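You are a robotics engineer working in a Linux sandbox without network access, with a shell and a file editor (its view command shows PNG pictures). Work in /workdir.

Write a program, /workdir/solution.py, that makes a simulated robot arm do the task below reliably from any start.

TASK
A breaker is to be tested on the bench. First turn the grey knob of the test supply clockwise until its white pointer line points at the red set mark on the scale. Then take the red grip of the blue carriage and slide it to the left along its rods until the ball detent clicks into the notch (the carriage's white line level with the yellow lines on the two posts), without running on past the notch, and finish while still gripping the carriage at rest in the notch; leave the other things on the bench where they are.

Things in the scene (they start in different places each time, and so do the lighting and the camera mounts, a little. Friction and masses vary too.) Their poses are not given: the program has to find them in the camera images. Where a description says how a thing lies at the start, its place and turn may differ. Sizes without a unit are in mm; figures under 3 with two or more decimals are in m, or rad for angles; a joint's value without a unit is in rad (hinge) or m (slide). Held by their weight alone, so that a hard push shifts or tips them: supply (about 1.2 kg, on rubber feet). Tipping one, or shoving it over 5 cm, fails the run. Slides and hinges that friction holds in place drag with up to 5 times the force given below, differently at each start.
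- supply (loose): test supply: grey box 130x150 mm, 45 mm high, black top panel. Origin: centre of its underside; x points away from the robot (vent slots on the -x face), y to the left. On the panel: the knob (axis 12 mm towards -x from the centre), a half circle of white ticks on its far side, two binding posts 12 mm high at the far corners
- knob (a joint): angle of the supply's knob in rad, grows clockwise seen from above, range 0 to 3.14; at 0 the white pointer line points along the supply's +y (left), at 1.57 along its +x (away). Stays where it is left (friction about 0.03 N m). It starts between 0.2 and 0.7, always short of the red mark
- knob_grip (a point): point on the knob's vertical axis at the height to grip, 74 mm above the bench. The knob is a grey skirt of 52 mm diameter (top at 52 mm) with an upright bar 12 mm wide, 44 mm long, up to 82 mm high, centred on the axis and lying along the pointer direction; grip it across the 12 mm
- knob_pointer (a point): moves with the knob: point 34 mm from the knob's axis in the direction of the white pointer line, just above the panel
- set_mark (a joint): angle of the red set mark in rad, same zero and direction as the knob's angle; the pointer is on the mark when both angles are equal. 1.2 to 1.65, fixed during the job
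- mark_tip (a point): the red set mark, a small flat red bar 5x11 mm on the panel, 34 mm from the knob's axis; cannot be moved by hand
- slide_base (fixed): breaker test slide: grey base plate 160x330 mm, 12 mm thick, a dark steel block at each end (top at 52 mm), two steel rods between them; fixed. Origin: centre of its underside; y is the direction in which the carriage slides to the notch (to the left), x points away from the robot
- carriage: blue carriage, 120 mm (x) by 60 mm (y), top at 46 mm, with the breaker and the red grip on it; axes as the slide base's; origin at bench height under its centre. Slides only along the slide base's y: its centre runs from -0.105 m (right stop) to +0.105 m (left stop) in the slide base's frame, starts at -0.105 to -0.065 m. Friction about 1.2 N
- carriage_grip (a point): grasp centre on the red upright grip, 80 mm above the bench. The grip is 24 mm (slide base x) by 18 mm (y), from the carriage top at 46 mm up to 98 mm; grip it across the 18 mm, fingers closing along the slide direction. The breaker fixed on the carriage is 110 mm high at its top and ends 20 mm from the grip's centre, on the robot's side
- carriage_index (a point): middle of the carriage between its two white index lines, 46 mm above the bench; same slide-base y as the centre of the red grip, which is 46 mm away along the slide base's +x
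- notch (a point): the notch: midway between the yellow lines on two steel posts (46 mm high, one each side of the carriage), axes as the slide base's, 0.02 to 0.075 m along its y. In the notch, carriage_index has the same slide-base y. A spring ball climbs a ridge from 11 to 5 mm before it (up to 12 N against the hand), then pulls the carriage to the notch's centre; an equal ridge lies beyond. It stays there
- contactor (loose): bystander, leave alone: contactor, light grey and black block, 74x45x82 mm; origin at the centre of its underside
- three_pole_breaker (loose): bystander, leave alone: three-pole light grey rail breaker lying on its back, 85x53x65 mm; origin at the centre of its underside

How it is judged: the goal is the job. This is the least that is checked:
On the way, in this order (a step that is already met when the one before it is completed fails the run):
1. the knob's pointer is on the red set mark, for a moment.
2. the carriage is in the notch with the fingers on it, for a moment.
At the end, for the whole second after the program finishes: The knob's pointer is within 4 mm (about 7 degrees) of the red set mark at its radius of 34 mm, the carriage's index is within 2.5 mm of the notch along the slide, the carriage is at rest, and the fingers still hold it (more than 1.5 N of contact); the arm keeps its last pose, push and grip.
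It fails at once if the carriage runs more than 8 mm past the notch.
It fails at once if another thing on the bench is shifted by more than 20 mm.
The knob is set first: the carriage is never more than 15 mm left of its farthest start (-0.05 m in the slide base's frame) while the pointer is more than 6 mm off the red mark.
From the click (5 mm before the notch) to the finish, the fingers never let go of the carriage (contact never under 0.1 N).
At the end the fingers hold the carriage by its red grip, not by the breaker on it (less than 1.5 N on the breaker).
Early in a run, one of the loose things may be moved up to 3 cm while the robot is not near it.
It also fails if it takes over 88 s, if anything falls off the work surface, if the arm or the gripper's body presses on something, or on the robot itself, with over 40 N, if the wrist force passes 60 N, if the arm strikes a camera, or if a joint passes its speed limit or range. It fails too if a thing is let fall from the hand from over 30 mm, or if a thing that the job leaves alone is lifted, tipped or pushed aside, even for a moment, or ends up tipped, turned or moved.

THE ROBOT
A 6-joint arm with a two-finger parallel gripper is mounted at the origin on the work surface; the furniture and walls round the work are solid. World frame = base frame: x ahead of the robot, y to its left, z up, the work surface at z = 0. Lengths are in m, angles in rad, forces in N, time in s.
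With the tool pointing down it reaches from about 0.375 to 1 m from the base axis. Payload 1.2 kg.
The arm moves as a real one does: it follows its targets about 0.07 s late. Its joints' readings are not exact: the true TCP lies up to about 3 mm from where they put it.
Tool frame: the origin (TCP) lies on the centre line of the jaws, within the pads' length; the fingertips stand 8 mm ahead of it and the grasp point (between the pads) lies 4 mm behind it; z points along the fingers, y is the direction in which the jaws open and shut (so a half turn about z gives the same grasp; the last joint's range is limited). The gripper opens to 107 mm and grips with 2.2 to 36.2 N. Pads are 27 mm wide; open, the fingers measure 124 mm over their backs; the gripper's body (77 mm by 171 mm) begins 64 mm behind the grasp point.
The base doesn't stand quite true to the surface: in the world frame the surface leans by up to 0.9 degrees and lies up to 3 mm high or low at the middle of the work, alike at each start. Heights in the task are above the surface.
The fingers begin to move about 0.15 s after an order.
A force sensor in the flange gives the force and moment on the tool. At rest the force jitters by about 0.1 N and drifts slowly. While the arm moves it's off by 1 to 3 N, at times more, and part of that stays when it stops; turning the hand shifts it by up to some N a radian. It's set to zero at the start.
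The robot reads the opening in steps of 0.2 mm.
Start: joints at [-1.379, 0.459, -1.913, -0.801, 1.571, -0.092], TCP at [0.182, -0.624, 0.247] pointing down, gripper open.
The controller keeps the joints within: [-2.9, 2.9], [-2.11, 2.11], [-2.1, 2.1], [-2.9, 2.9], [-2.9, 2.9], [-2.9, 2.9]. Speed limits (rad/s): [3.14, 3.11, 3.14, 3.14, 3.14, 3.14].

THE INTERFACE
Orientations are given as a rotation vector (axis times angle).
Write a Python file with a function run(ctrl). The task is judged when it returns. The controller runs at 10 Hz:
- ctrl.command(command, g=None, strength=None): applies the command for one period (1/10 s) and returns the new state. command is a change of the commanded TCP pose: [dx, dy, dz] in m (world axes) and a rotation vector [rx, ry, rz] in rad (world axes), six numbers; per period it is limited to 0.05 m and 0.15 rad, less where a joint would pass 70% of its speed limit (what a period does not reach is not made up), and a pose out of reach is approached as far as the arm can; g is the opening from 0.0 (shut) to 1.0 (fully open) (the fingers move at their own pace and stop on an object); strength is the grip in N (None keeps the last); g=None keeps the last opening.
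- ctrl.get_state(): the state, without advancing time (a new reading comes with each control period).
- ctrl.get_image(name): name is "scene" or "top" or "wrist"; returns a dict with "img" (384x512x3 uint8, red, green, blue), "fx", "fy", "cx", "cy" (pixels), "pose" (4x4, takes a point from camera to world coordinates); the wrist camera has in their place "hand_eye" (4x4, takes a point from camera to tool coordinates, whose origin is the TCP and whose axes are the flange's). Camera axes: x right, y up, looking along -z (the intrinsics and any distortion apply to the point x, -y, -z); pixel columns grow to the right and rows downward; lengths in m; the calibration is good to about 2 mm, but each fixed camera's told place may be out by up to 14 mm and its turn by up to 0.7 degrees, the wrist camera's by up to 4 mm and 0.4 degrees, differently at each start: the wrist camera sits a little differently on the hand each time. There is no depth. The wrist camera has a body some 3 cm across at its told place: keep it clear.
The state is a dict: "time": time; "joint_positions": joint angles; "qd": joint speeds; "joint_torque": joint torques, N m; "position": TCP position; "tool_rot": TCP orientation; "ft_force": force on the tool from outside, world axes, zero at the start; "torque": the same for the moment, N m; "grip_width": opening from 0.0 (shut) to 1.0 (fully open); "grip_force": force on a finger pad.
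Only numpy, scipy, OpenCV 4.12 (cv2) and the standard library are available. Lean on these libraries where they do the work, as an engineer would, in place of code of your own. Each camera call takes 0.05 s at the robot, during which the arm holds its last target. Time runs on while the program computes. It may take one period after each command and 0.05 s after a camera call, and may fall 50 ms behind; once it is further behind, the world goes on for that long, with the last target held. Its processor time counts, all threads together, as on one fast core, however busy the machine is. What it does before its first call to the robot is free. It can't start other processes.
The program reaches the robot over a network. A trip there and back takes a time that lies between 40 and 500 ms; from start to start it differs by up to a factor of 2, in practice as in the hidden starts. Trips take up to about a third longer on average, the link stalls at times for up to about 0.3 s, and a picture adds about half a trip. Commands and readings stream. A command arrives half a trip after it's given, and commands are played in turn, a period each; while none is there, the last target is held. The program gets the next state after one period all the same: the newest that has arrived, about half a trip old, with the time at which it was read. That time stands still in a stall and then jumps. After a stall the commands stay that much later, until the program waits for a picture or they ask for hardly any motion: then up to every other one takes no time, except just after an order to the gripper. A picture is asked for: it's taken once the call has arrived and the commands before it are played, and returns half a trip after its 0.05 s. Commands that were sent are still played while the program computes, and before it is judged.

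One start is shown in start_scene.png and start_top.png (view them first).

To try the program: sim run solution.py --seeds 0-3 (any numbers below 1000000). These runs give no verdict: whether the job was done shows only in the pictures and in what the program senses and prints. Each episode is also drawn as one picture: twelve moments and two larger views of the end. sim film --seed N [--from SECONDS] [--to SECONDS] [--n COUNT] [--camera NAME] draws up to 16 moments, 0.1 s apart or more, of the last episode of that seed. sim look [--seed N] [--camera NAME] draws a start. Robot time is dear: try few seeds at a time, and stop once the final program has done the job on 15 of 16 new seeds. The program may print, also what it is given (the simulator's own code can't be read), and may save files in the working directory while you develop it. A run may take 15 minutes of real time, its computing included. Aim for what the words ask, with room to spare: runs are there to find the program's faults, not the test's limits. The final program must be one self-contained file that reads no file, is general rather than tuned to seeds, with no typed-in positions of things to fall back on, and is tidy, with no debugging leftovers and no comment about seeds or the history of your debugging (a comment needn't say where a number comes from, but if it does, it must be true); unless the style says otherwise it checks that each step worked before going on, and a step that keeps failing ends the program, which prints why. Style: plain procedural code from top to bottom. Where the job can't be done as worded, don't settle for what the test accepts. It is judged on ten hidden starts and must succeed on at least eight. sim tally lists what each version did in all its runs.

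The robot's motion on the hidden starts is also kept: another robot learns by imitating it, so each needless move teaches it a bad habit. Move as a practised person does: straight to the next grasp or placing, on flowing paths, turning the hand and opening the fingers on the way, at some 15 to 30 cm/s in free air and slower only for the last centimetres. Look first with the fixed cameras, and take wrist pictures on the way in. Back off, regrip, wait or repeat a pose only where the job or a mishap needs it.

View /workdir/start_scene.png

View /workdir/start_top.png

```bash
cd /workdir; ls -la; sim --help; sim run --help; sim look --help; sim film --help; nproc; python3 -c "import matplotlib"
```

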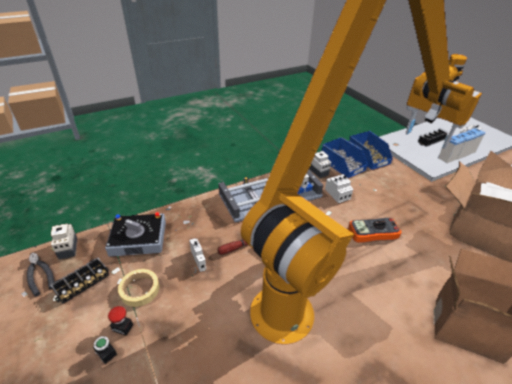

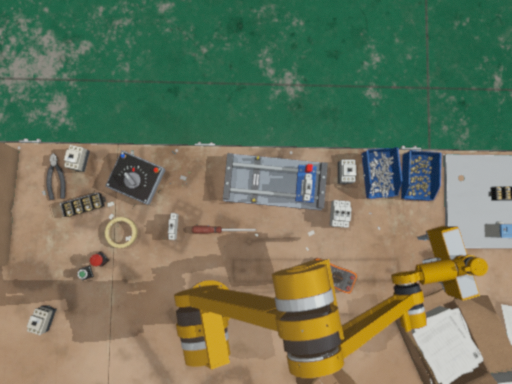

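```text
total 556
drwxr-xr-x  3 agent agent   4096 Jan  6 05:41 .
drwxr-xr-x 23 root  root    4096 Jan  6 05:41 ..
drwxr-xr-x  2 agent agent   4096 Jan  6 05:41 pics
-rw-r--r--  1 agent agent 279541 Jan  1  1970 start_scene.png
-rw-r--r--  1 agent agent 272036 Jan  1  1970 start_top.png
usage: sim [-h] {run,look,film,tally} ...

positional arguments:
  {run,look,film,tally}

options:
  -h, --help            show this help message and exit
usage: sim run [-h] [--seeds SEEDS] [--film] program

positional arguments:
  program

options:
  -h, --help     show this help message and exit
  --seeds SEEDS
  --film
usage: sim look [-h] [--seed SEED] [--camera CAMERA]

options:
  -h, --help       show this help message and exit
  --seed SEED
  --camera CAMERA
usage: sim film [-h] [--seed SEED] [--from START] [--to STOP] [--n N]
                [--camera CAMERA]

options:
  -h, --help       show this help message and exit
  --seed SEED
  --from START
  --to STOP
  --n N
  --camera CAMERA
4
Traceback (most recent call last):
  File "<string>", line 1, in <module>
    import matplotlib
ModuleNotFoundError: No module named 'matplotlib'
```

```bash
cd /workdir; mkdir -p d; cat > cap.py <<'E'
import numpy as np, pickle, time, os
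def run(ctrl):
    s=ctrl.get_state(); print(s)
    out={'state':s}
    for n in ['top','scene','wrist']:
        out[n]=ctrl.get_image(n)
        print(n,{k:v for k,v in out[n].items() if k!='img'}, ctrl.get_state()['time'])
    pickle.dump(out,open('d/cap_%d.pkl'%(time.time()*1000),'wb'))
E
sim run cap.py --seeds 0-1; ls d pics; for i in 2 3 4 5 6 7; do sim look --seed $i --camera top; done; ls pics
```

```text
seed 0: ran (2.09 s)
  peaks (forces smoothed over 0.04 s; joint_speed as a share of its limit): {'wrist_N': 0.02, 'joint_speed': 0.0}
  printed:
    {'time': 0.0, 'joint_positions': array([-1.37940161,  0.45851761, -1.91292534, -0.80003958,  1.57080408,
           -0.09240923]), 'qd': array([ 0.00019464, -0.00041479, -0.00051058,  0.00051272, -0.00088879,
           -0.00021634]), 'joint_torque': array([-9.10529136e-02, -2.31200558e+01,  8.94100162e+00, -1.96851900e+00,
           -8.20996994e-03,  7.62884865e-03]), 'position': array([ 0.18196288, -0.62387443,  0.24639463]), 'tool_rot': array([-2.51295275e+00,  1.88469525e+00,  6.98521585e-04]), 'ft_force': array([0., 0., 0.]), 'torque': array([-3.92222105e-05, -5.51869032e-04,  3.33831317e-04]), 'grip_force': 0.0, 'grip_width': 1.000224803297115}
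    top {'fx': 419.98521900925664, 'fy': 419.98521900925664, 'cx': 255.44506627785904, 'cy': 189.62167485834738, 'pose': array([[-3.00367821e-03,  9.97764945e-01, -6.67539676e-02,
             2.84711664e-01],
           [-9.99995460e-01, -3.01294023e-03, -3.80736591e-05,
            -1.06967651e-01],
           [-2.39114277e-04,  6.67535502e-02,  9.97769466e-01,
             1.39074566e+00],
           [ 0.00000000e+00,  0.00000000e+00,  0.00000000e+00,
             1.00000000e+00]])} 0.1833
    scene {'fx': 344.7624787543025, 'fy': 344.7624787543025, 'cx': 256.0254880918683, 'cy': 189.23995605158387, 'pose': array([[-0.53326035,  0.53340306, -0.65659315, -0.36970343],
           [-0.84547375, -0.36212309,  0.39248058,  0.27676034],
           [-0.0284172 ,  0.76442661,  0.64408418,  0.76066652],
           [ 0.        ,  0.        ,  0.        ,  1.        ]])} 0.4667
    wrist {'fx': 312.4899739405945, 'fy': 312.4899739405945, 'cx': 257.1518344052742, 'cy': 189.98413496352399, 'hand_eye': array([[-2.13868278e-04,  9.58668504e-01,  2.84525314e-01,
             7.97368123e-02],
           [ 9.99999953e-01,  2.67203292e-04, -1.48637431e-04,
            -1.06351978e-02],
           [-2.18520124e-04,  2.84525269e-01, -9.58668516e-01,
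            -1.49428974e-01],
           [ 0.00000000e+00,  0.00000000e+00,  0.00000000e+00,
             1.00000000e+00]])} 0.7167
seed 1: ran (2.26 s)
  peaks (forces smoothed over 0.04 s; joint_speed as a share of its limit): {'wrist_N': 0.02, 'joint_speed': 0.0}
  printed:
    {'time': 0.0, 'joint_positions': array([-1.37939743,  0.45852143, -1.91293116, -0.80004373,  1.57080526,
           -0.09239818]), 'qd': array([-3.13256319e-04, -5.67514189e-05, -4.02250369e-04,  7.87834859e-04,
            5.24533181e-04,  4.24516104e-04]), 'joint_torque': array([-8.68981289e-02, -2.31451797e+01,  8.95048428e+00, -1.96567368e+00,
            1.29618883e-02,  1.78069349e-02]), 'position': array([ 0.18196535, -0.62387166,  0.24639036]), 'tool_rot': array([-2.51294263e+00,  1.88470115e+00,  7.03677799e-04]), 'ft_force': array([0., 0., 0.]), 'torque': array([0.00639648, 0.00426407, 0.00241026]), 'grip_force': 0.0, 'grip_width': 1.000224803297115}
    top {'fx': 419.98521900925664, 'fy': 419.98521900925664, 'cx': 255.44506627785904, 'cy': 189.62167485834738, 'pose': array([[-1.90174991e-02,  9.98898024e-01, -4.29077112e-02,
             2.74648939e-01],
           [-9.99818932e-01, -1.90283520e-02,  1.55506586e-04,
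            -1.14626397e-01],
           [-6.61127809e-04,  4.29028994e-02,  9.99079028e-01,
             1.37985019e+00],
           [ 0.00000000e+00,  0.00000000e+00,  0.00000000e+00,
             1.00000000e+00]])} 0.2167
    scene {'fx': 344.7624787543025, 'fy': 344.7624787543025, 'cx': 256.0254880918683, 'cy': 189.23995605158387, 'pose': array([[-0.49153482,  0.54976795, -0.67538782, -0.35004632],
           [-0.87077584, -0.32092163,  0.37250334,  0.29748739],
           [-0.01195616,  0.77120977,  0.63646881,  0.75579672],
           [ 0.        ,  0.        ,  0.        ,  1.        ]])} 0.5417
    wrist {'fx': 312.4899739405945, 'fy': 312.4899739405945, 'cx': 257.1518344052742, 'cy': 189.98413496352399, 'hand_eye': array([[-2.13868278e-04,  9.58668504e-01,  2.84525314e-01,
             7.97369047e-02],
           [ 9.99999953e-01,  2.67203292e-04, -1.48637431e-04,
            -1.06358162e-02],
           [-2.18520124e-04,  2.84525269e-01, -9.58668516e-01,
            -1.49429754e-01],
           [ 0.00000000e+00,  0.00000000e+00,  0.00000000e+00,
             1.00000000e+00]])} 0.85
2 run
d:
cap_1799214122780.pkl
cap_1799214123149.pkl

pics:
picture: /workdir/pics/look_1.png
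picture: /workdir/pics/look_2.png
picture: /workdir/pics/look_3.png
picture: /workdir/pics/look_4.png
picture: /workdir/pics/look_5.png
picture: /workdir/pics/look_6.png
look_1.png
look_2.png
look_3.png
look_4.png
look_5.png
look_6.png
```

```bash
cd /workdir; python3 -c "
import cv2,numpy as np,pickle,glob
ims=[cv2.imread('pics/look_%d.png'%i) for i in range(1,7)]
print(ims[0].shape)
cv2.imwrite('d/m.png',np.vstack([np.hstack(ims[:3]),np.hstack(ims[3:])]))
r=[]
for f in sorted(glob.glob('d/cap*')):
    c=pickle.load(open(f,'rb'))
    r.append(cv2.resize(c['top']['img'][120:260,40:380,::-1],None,fx=4.5,fy=4.5,interpolation=cv2.INTER_CUBIC))
cv2.imwrite('d/z.png',np.vstack(r))
cv2.imwrite('d/w.png',c['wrist']['img'][:,:,::-1])
"
```

View /workdir/d/m.png

View /workdir/d/z.png

View /workdir/d/w.png

```text
(384, 512, 3)
```

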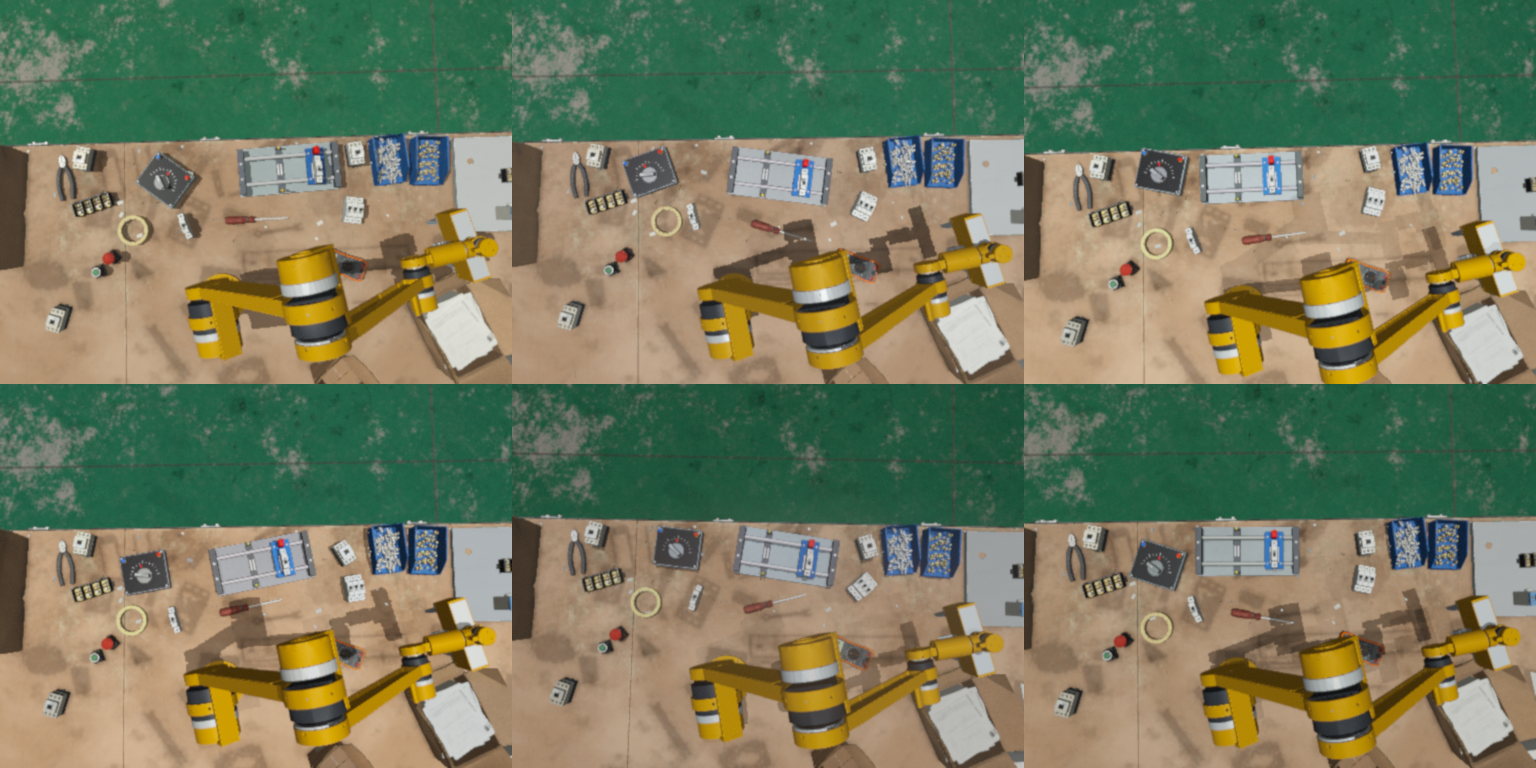

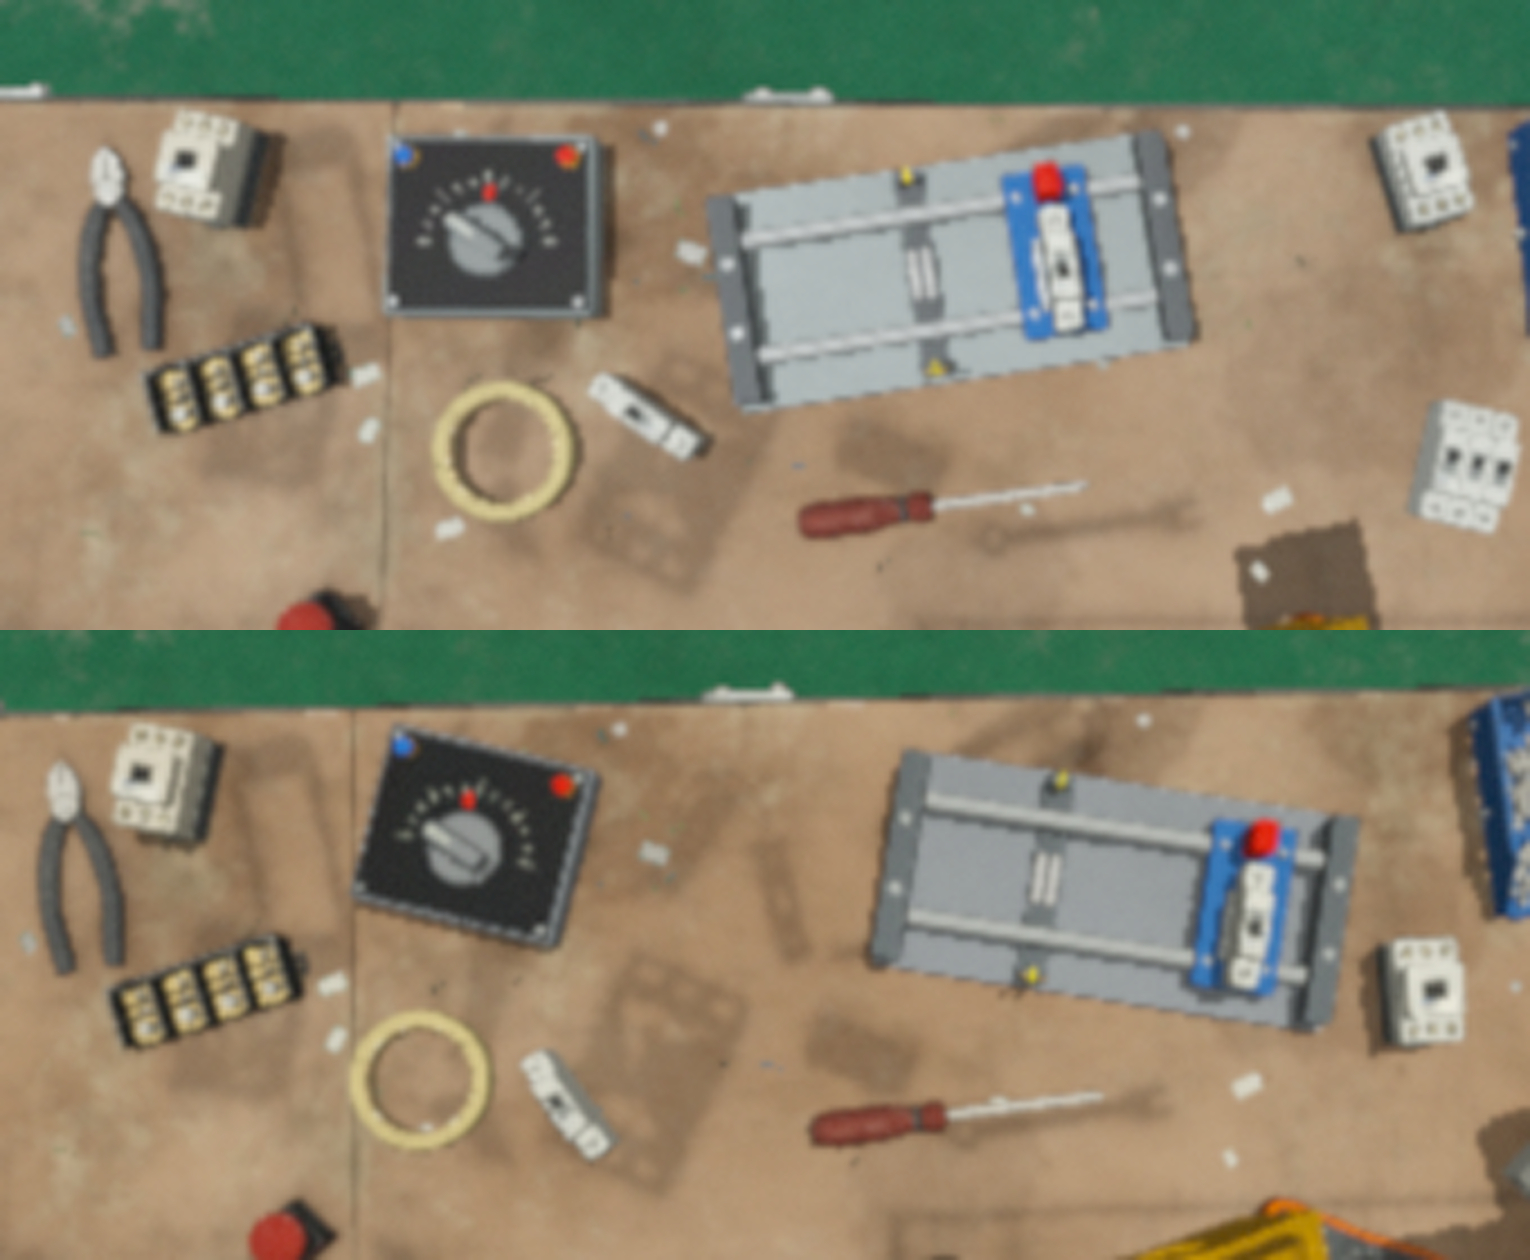

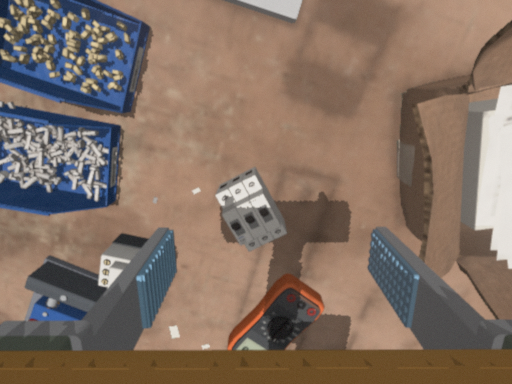

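```bash
cd /workdir; cat > an.py <<'E'
import cv2,numpy as np,pickle,glob
def back(c,uv,z,T=None):
    T=c['pose'] if T is None else T
    uv=np.atleast_2d(uv).astype(float)
    d=np.c_[(uv[:,0]-c['cx'])/c['fx'],-(uv[:,1]-c['cy'])/c['fy'],-np.ones(len(uv))]@T[:3,:3].T
    return T[:3,3]+d*((z-T[2,3])/d[:,2])[:,None]
if __name__=='__main__':
  P=[dict(b=(402,155),r=(567,156),k=(486,240),g=(1047,180),y1=(907,177),y2=(935,368)),dict(b=(402,746-630),r=(562,786-630),k=(463,848-630),g=(1264,836-630),y1=(1062,779-630),y2=(1031,975-630))]
  for f,p in zip(sorted(glob.glob('d/cap*')),P):
    c=pickle.load(open(f,'rb'))['top']
    q={k:back(c,(np.array(v)+.5)/4.5-.5+[40,120],dict(b=.057,r=.057,k=.052,g=.098,y1=.046,y2=.046)[k])[0] for k,v in p.items()}
    print(q,np.linalg.norm(q['b']-q['r']),np.linalg.norm(q['y1']-q['y2']))
E
python3 an.py
```

```text
{'b': array([0.4892733 , 0.29768785, 0.057     ]), 'r': array([0.48819943, 0.18029826, 0.057     ]), 'k': array([0.42886476, 0.23836014, 0.052     ]), 'g': array([ 0.46427553, -0.15937523,  0.098     ]), 'y1': array([ 0.47396809, -0.06116893,  0.046     ]), 'y2': array([ 0.33698223, -0.0809986 ,  0.046     ])} 0.11739450714966788 0.13841366510661174
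{'b': array([0.47930973, 0.28313335, 0.057     ]), 'r': array([0.44887341, 0.1707865 , 0.057     ]), 'k': array([0.40696144, 0.2420766 , 0.052     ]), 'g': array([ 0.40016777, -0.31541477,  0.098     ]), 'y1': array([ 0.44853498, -0.18140955,  0.046     ]), 'y2': array([ 0.30997113, -0.1566007 ,  0.046     ])} 0.11639666881615371 0.14076725523084035
```

```bash
cd /workdir; cat > an2.py <<'E'
from an import *
ims=[cv2.imread('pics/look_%d.png'%i)[:,:,::-1] for i in range(1,7)]+[pickle.load(open(f,'rb'))['top']['img'] for f in sorted(glob.glob('d/cap*'))]
out=[]
for im in ims:
    f=im.astype(np.float32); r,g,b=f[...,0],f[...,1],f[...,2]
    red=(r-np.maximum(g,b))/(r+20); blue=(b-r)/(b+20)*(b>g*1.15); yel=(np.minimum(r,g)-b)/(np.maximum(r,g)+20)
    o=(im*0.4).astype(np.uint8)
    o[red>0.5]=(255,0,0); o[blue>0.4]=(0,0,255); o[yel>0.35]=(255,255,0)
    out.append(cv2.resize(o[120:260,60:400,::-1],None,fx=2.4,fy=2.4,interpolation=0))
cv2.imwrite('d/m.png',np.vstack([np.hstack(out[i:i+2]) for i in range(0,8,2)]))
E
python3 an2.py
```

View /workdir/d/m.png

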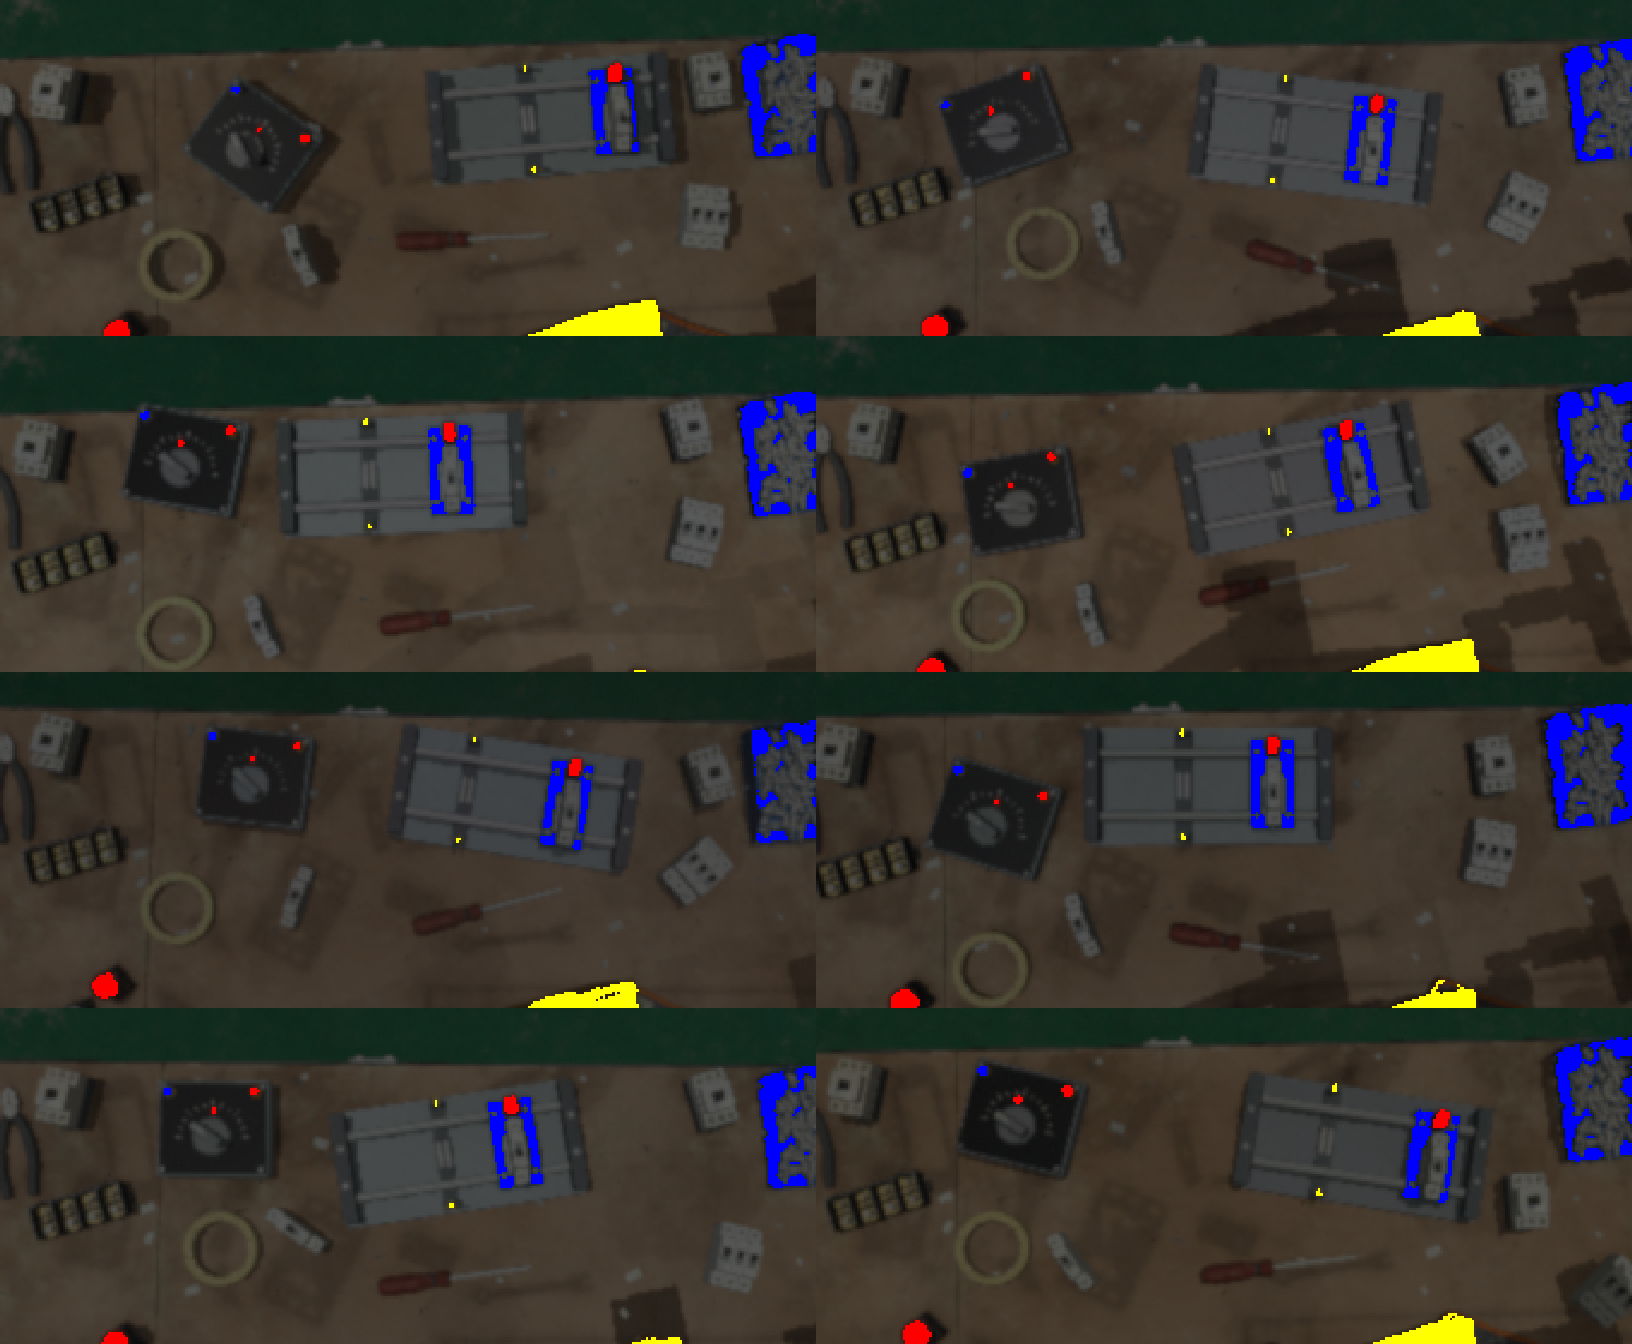

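```bash
cd /workdir; cat > cap2.py <<'E'
import numpy as np, pickle, time, cv2
from scipy.spatial.transform import Rotation as Rot
def back(c,uv,z):
    T=c['pose']
    uv=np.atleast_2d(uv).astype(float)
    d=np.c_[(uv[:,0]-c['cx'])/c['fx'],-(uv[:,1]-c['cy'])/c['fy'],-np.ones(len(uv))]@T[:3,:3].T
    return (T[:3,3]+d*((z-T[2,3])/d[:,2])[:,None])[:,:2]
def blobs(m):
    n,l,s,c=cv2.connectedComponentsWithStats(m.astype(np.uint8))
    return [(c[i],s[i,4]) for i in range(1,n)]
def coarse(c):
    f=c['img'].astype(np.float32); r,g,b=f[...,0],f[...,1],f[...,2]
    red=(r-np.maximum(g,b))/(r+20)>.5; blue=(b-r)/(b+20)*(b>g*1.15)>.4
    for cb,ab in blobs(blue):
        for cr,ar in blobs(red):
            if 4<ab<30 and 4<ar<30:
                B,R=back(c,[cb,cr],.057)
                if abs(np.linalg.norm(B-R)-.117)<.008 and B[1]>R[1]:
                    y=(B-R)/np.linalg.norm(B-R); x=np.array([y[1],-y[0]])
                    knob=(B+R)/2-.06*x; ys=np.arctan2(x[1],x[0])
    P=back(c,np.argwhere(blue)[:,::-1],.046)
    best=0
    for cr,ar in blobs(red):
        G=back(c,cr,.09)[0]
        n=(np.linalg.norm(P-G,axis=1)<.035).sum()
        if n>best: best=n; grip=G
    Q=P[(abs(P[:,1]-grip[1])<.06)&(abs(P[:,0]-grip[0]+.04)<.09)]
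    d=grip-Q.mean(0)
    w,v=np.linalg.eigh(np.cov(Q.T)); d=v[:,1]*np.sign(v[0,1])
    return knob,ys,grip,np.arctan2(d[1],d[0])
def R(yaw): return Rot.from_euler('z',yaw)*Rot.from_rotvec([np.pi,0,0])
def run(ctrl):
    s=ctrl.get_state(); out={}
    out['top']=ctrl.get_image('top')
    def pic(n):
        w=ctrl.get_image('wrist'); w['s']=ctrl.get_state(); out[n]=w
        print(n,w['s']['time'],w['s']['position'],cur,w['s']['ft_force'],w['s']['grip_width'],w['s']['qd'].round(3))
    m=Rot.from_rotvec(s['tool_rot']).as_matrix()
    cur=np.r_[s['position'],np.arctan2(m[1,0],m[0,0])]
    pic('start')
    knob,ys,grip,yc=coarse(out['top']); print(knob,ys,grip,yc)
    def move(t,T,g=None):
        cyl=lambda p:np.array([np.hypot(p[0],p[1]),np.arctan2(p[1],p[0]),p[2],p[3]])
        a,b=cyl(cur),cyl(t); n=int(T*10)
        for i in range(1,n+1):
            u=i/n; u=u*u*(3-2*u); q=a+(b-a)*u
            p=np.array([q[0]*np.cos(q[1]),q[0]*np.sin(q[1]),q[2],q[3]])
            d=p-cur; cur[:]=p
            ctrl.command([d[0],d[1],d[2],0,0,d[3]],g=g)
    move([*knob,.17,ys+1.12],4.5,.45); pic('k1'); pic('k1b')
    move([*knob,.13,ys+1.12],.8,.45); pic('k2')
    move([*knob,.10,ys+.2],1.2,.12); pic('k3')
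    move([*knob,.19,ys+.2],.8,.5)
    move([*grip,.19,yc],2.2,.5); pic('c1')
    move([*grip,.14,yc],.8,.5); pic('c2')
    move([grip[0],grip[1]+.13,.13,yc],1.2,.17); pic('c3')
    pickle.dump(out,open('d/w_%d.pkl'%(time.time()*1000),'wb'))
E
sim run cap2.py --seeds 0-2; python3 -c "
import cv2,numpy as np,pickle,glob
r=[]
for f in sorted(glob.glob('d/w_*')):
    c=pickle.load(open(f,'rb'))
    r.append(np.vstack([c[k]['img'][:,:,::-1] for k in ['k1','k2','k3','c1','c2']]))
cv2.imwrite('d/m.png',np.hstack(r))
"
```

View /workdir/d/m.png

```text
seed 0: ran (15.3 s)
  peaks (forces smoothed over 0.04 s; joint_speed as a share of its limit): {'wrist_N': 1.11, 'joint_speed': 0.35}
  printed:
    start 0.4667 [ 0.18196577 -0.62388665  0.24641643] [ 0.18196288 -0.62387443  0.24639463 -1.28699236] [-0.20176437 -0.05901917  0.15268657] 1.000224803297115 [ 0.     0.001 -0.001  0.    -0.    -0.   ]
    [0.42927614 0.23975116] -0.0030401680939119292 [ 0.46449559 -0.15981303] 0.18445195343151666
    k1 5.275 [0.52420558 0.23882763 0.20756575] [0.42927614 0.23975116 0.17       1.11695983] [ -7.62629844 -11.47935276   0.69068259] 0.4508055451479955 [ 0.    -0.    -0.    -0.     0.001 -0.001]
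    k1b 5.5417 [0.52419672 0.23882039 0.20756128] [0.42927614 0.23975116 0.17       1.11695983] [ -7.40917717 -11.65405858   0.35825203] 0.4508055451479955 [-0.  0.  0. -0. -0. -0.]
    k2 6.6 [0.53326785 0.24311753 0.17021762] [0.42927614 0.23975116 0.13       1.11695983] [ -7.33842084 -10.93413015   0.77530715] 0.4508055451479955 [ 0.    -0.     0.001 -0.008 -0.     0.   ]
    k3 8.0667 [0.54239513 0.24755371 0.14360962] [0.42927614 0.23975116 0.1        0.19695983] [-8.19452968 -4.40274535  0.63845673] 0.11974522292993629 [-0.004  0.003 -0.001 -0.005  0.004  0.033]
    c1 11.3833 [ 0.57591252 -0.1530594   0.23200968] [ 0.46449559 -0.15981303  0.19        0.18445195] [-9.198219   -4.67642121 -0.21349866] 0.5001124016485575 [ 0.     0.    -0.    -0.     0.001 -0.002]
    c2 12.425 [ 0.57576144 -0.15292769  0.18142375] [ 0.46449559 -0.15981303  0.14        0.18445195] [-8.60157781 -4.23682692 -0.04529537] 0.5001124016485575 [-0.     0.009 -0.004 -0.021  0.     0.   ]
    c3 13.9333 [ 0.58254125 -0.02342363  0.17515122] [ 0.46449559 -0.02981303  0.13        0.18445195] [-8.64009725 -3.95349961  1.06387845] 0.17081303859123267 [ 0.001  0.003 -0.     0.003  0.001  0.003]
seed 1: ran (15.73 s)
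  peaks (forces smoothed over 0.04 s; joint_speed as a share of its limit): {'wrist_N': 2.42, 'joint_speed': 0.35}
  printed:
    start 0.5417 [ 0.18196253 -0.62388632  0.24641256] [ 0.18196535 -0.62387166  0.24639036 -1.28699923] [ 0.09206599  0.30990269 -0.05160188] 1.000224803297115 [-0.    -0.001 -0.    -0.001 -0.     0.   ]
    [0.40637982 0.24303016] -0.25400228998635194 [ 0.39968325 -0.31494768] -0.1920052776320847
    k1 5.3917 [0.51603698 0.24039641 0.21531784] [0.40637982 0.24303016 0.17       0.86599771] [-0.74515407  8.87270246 -0.12202487] 0.4508055451479955 [-0.    -0.     0.001  0.    -0.    -0.   ]
    k1b 5.7083 [0.5160258  0.24039319 0.21531417] [0.40637982 0.24303016 0.17       0.86599771] [-0.68926035  8.80009634 -0.01387202] 0.4508055451479955 [ 0.001 -0.     0.    -0.001 -0.    -0.   ]
    k2 6.8417 [0.52561714 0.2450219  0.17844407] [0.40637982 0.24303016 0.13       0.86599771] [-1.00152674  8.71195903 -0.15609824] 0.4508055451479955 [-0.001 -0.     0.    -0.003 -0.     0.   ]
    k3 8.3583 [0.53655382 0.25024803 0.15262805] [ 0.40637982  0.24303016  0.1        -0.05400229] [ 1.92812176  4.5826394  -0.2002677 ] 0.11974522292993629 [-0.002  0.001 -0.    -0.002  0.003  0.016]
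    c1 11.6917 [ 0.52796648 -0.30887196  0.2407787 ] [ 0.39968325 -0.31494768  0.19       -0.19200528] [ 2.13274718  4.43029747 -0.95975212] 0.5001124016485575 [ 0.001 -0.002 -0.    -0.003 -0.    -0.004]
    c2 12.825 [ 0.52824564 -0.30850563  0.19052359] [ 0.39968325 -0.31494768  0.14       -0.19200528] [1.57411092 5.2206491  0.08295467] 0.5001124016485575 [-0.     0.     0.001 -0.002 -0.001 -0.   ]
    c3 14.3417 [ 0.542566   -0.18395095  0.18666074] [ 0.39968325 -0.18494768  0.13       -0.19200528] [ 1.72099387  4.68213053 -0.35406951] 0.17081303859123267 [-0.     0.001  0.001  0.     0.001  0.004]
seed 2: ran (15.08 s)
  peaks (forces smoothed over 0.04 s; joint_speed as a share of its limit): {'wrist_N': 2.79, 'joint_speed': 0.35}
  printed:
    start 0.45 [ 0.18196972 -0.62388648  0.24641818] [ 0.18196802 -0.62387131  0.24639081 -1.28699696] [ 0.09786682  0.09422322 -0.14235987] 1.000224803297115 [-0.001  0.    -0.001 -0.001  0.    -0.   ]
    [0.3962715  0.18828771] -0.6442030968507415 [ 0.47969943 -0.31330283] 0.03438147571406162
    k1 5.2667 [0.53057309 0.16818096 0.23001161] [0.3962715  0.18828771 0.17       0.4757969 ] [-0.91556104  1.4332743   0.00369908] 0.4508055451479955 [ 0.002 -0.001 -0.001  0.002 -0.    -0.001]
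    k1b 5.475 [0.53056597 0.16817559 0.23001317] [0.3962715  0.18828771 0.17       0.4757969 ] [-0.8613745   1.53212962  0.27504091] 0.4508055451479955 [ 0.  0. -0. -0. -0.  0.]
    k2 6.525 [0.54167065 0.17184157 0.19411717] [0.3962715  0.18828771 0.13       0.4757969 ] [-1.7252677   1.64879805 -0.30750844] 0.4508055451479955 [ 0.001  0.001  0.    -0.004 -0.     0.   ]
    k3 7.975 [0.55641377 0.17638295 0.16981411] [ 0.3962715   0.18828771  0.1        -0.4442031 ] [0.09536865 0.34092146 0.20404285] 0.11974522292993629 [-0.003  0.    -0.001 -0.002  0.003  0.017]
    c1 11.2917 [ 0.63746815 -0.32559263  0.25758717] [ 0.47969943 -0.31330283  0.19        0.03438148] [-0.42193205  1.91379276  0.68679074] 0.5001124016485575 [ 0.001  0.001  0.007  0.001  0.002 -0.014]
    c2 12.3083 [ 0.63803209 -0.32573     0.20768894] [ 0.47969943 -0.31330283  0.14        0.03438148] [ 0.12788695  1.379543   -0.43473062] 0.5001124016485575 [-0.    -0.002  0.003 -0.01   0.    -0.   ]
    c3 13.725 [ 0.63813216 -0.19572317  0.19840172] [ 0.47969943 -0.18330283  0.13        0.03438148] [ 0.39685108  1.77254144 -0.98191691] 0.17081303859123267 [ 0.002  0.001 -0.004 -0.003  0.     0.007]
seed 0 drawn, picture: /workdir/pics/film_5_0.png
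seed 1 drawn, picture: /workdir/pics/film_5_1.png
seed 2 drawn, picture: /workdir/pics/film_5_2.png
3 run
```

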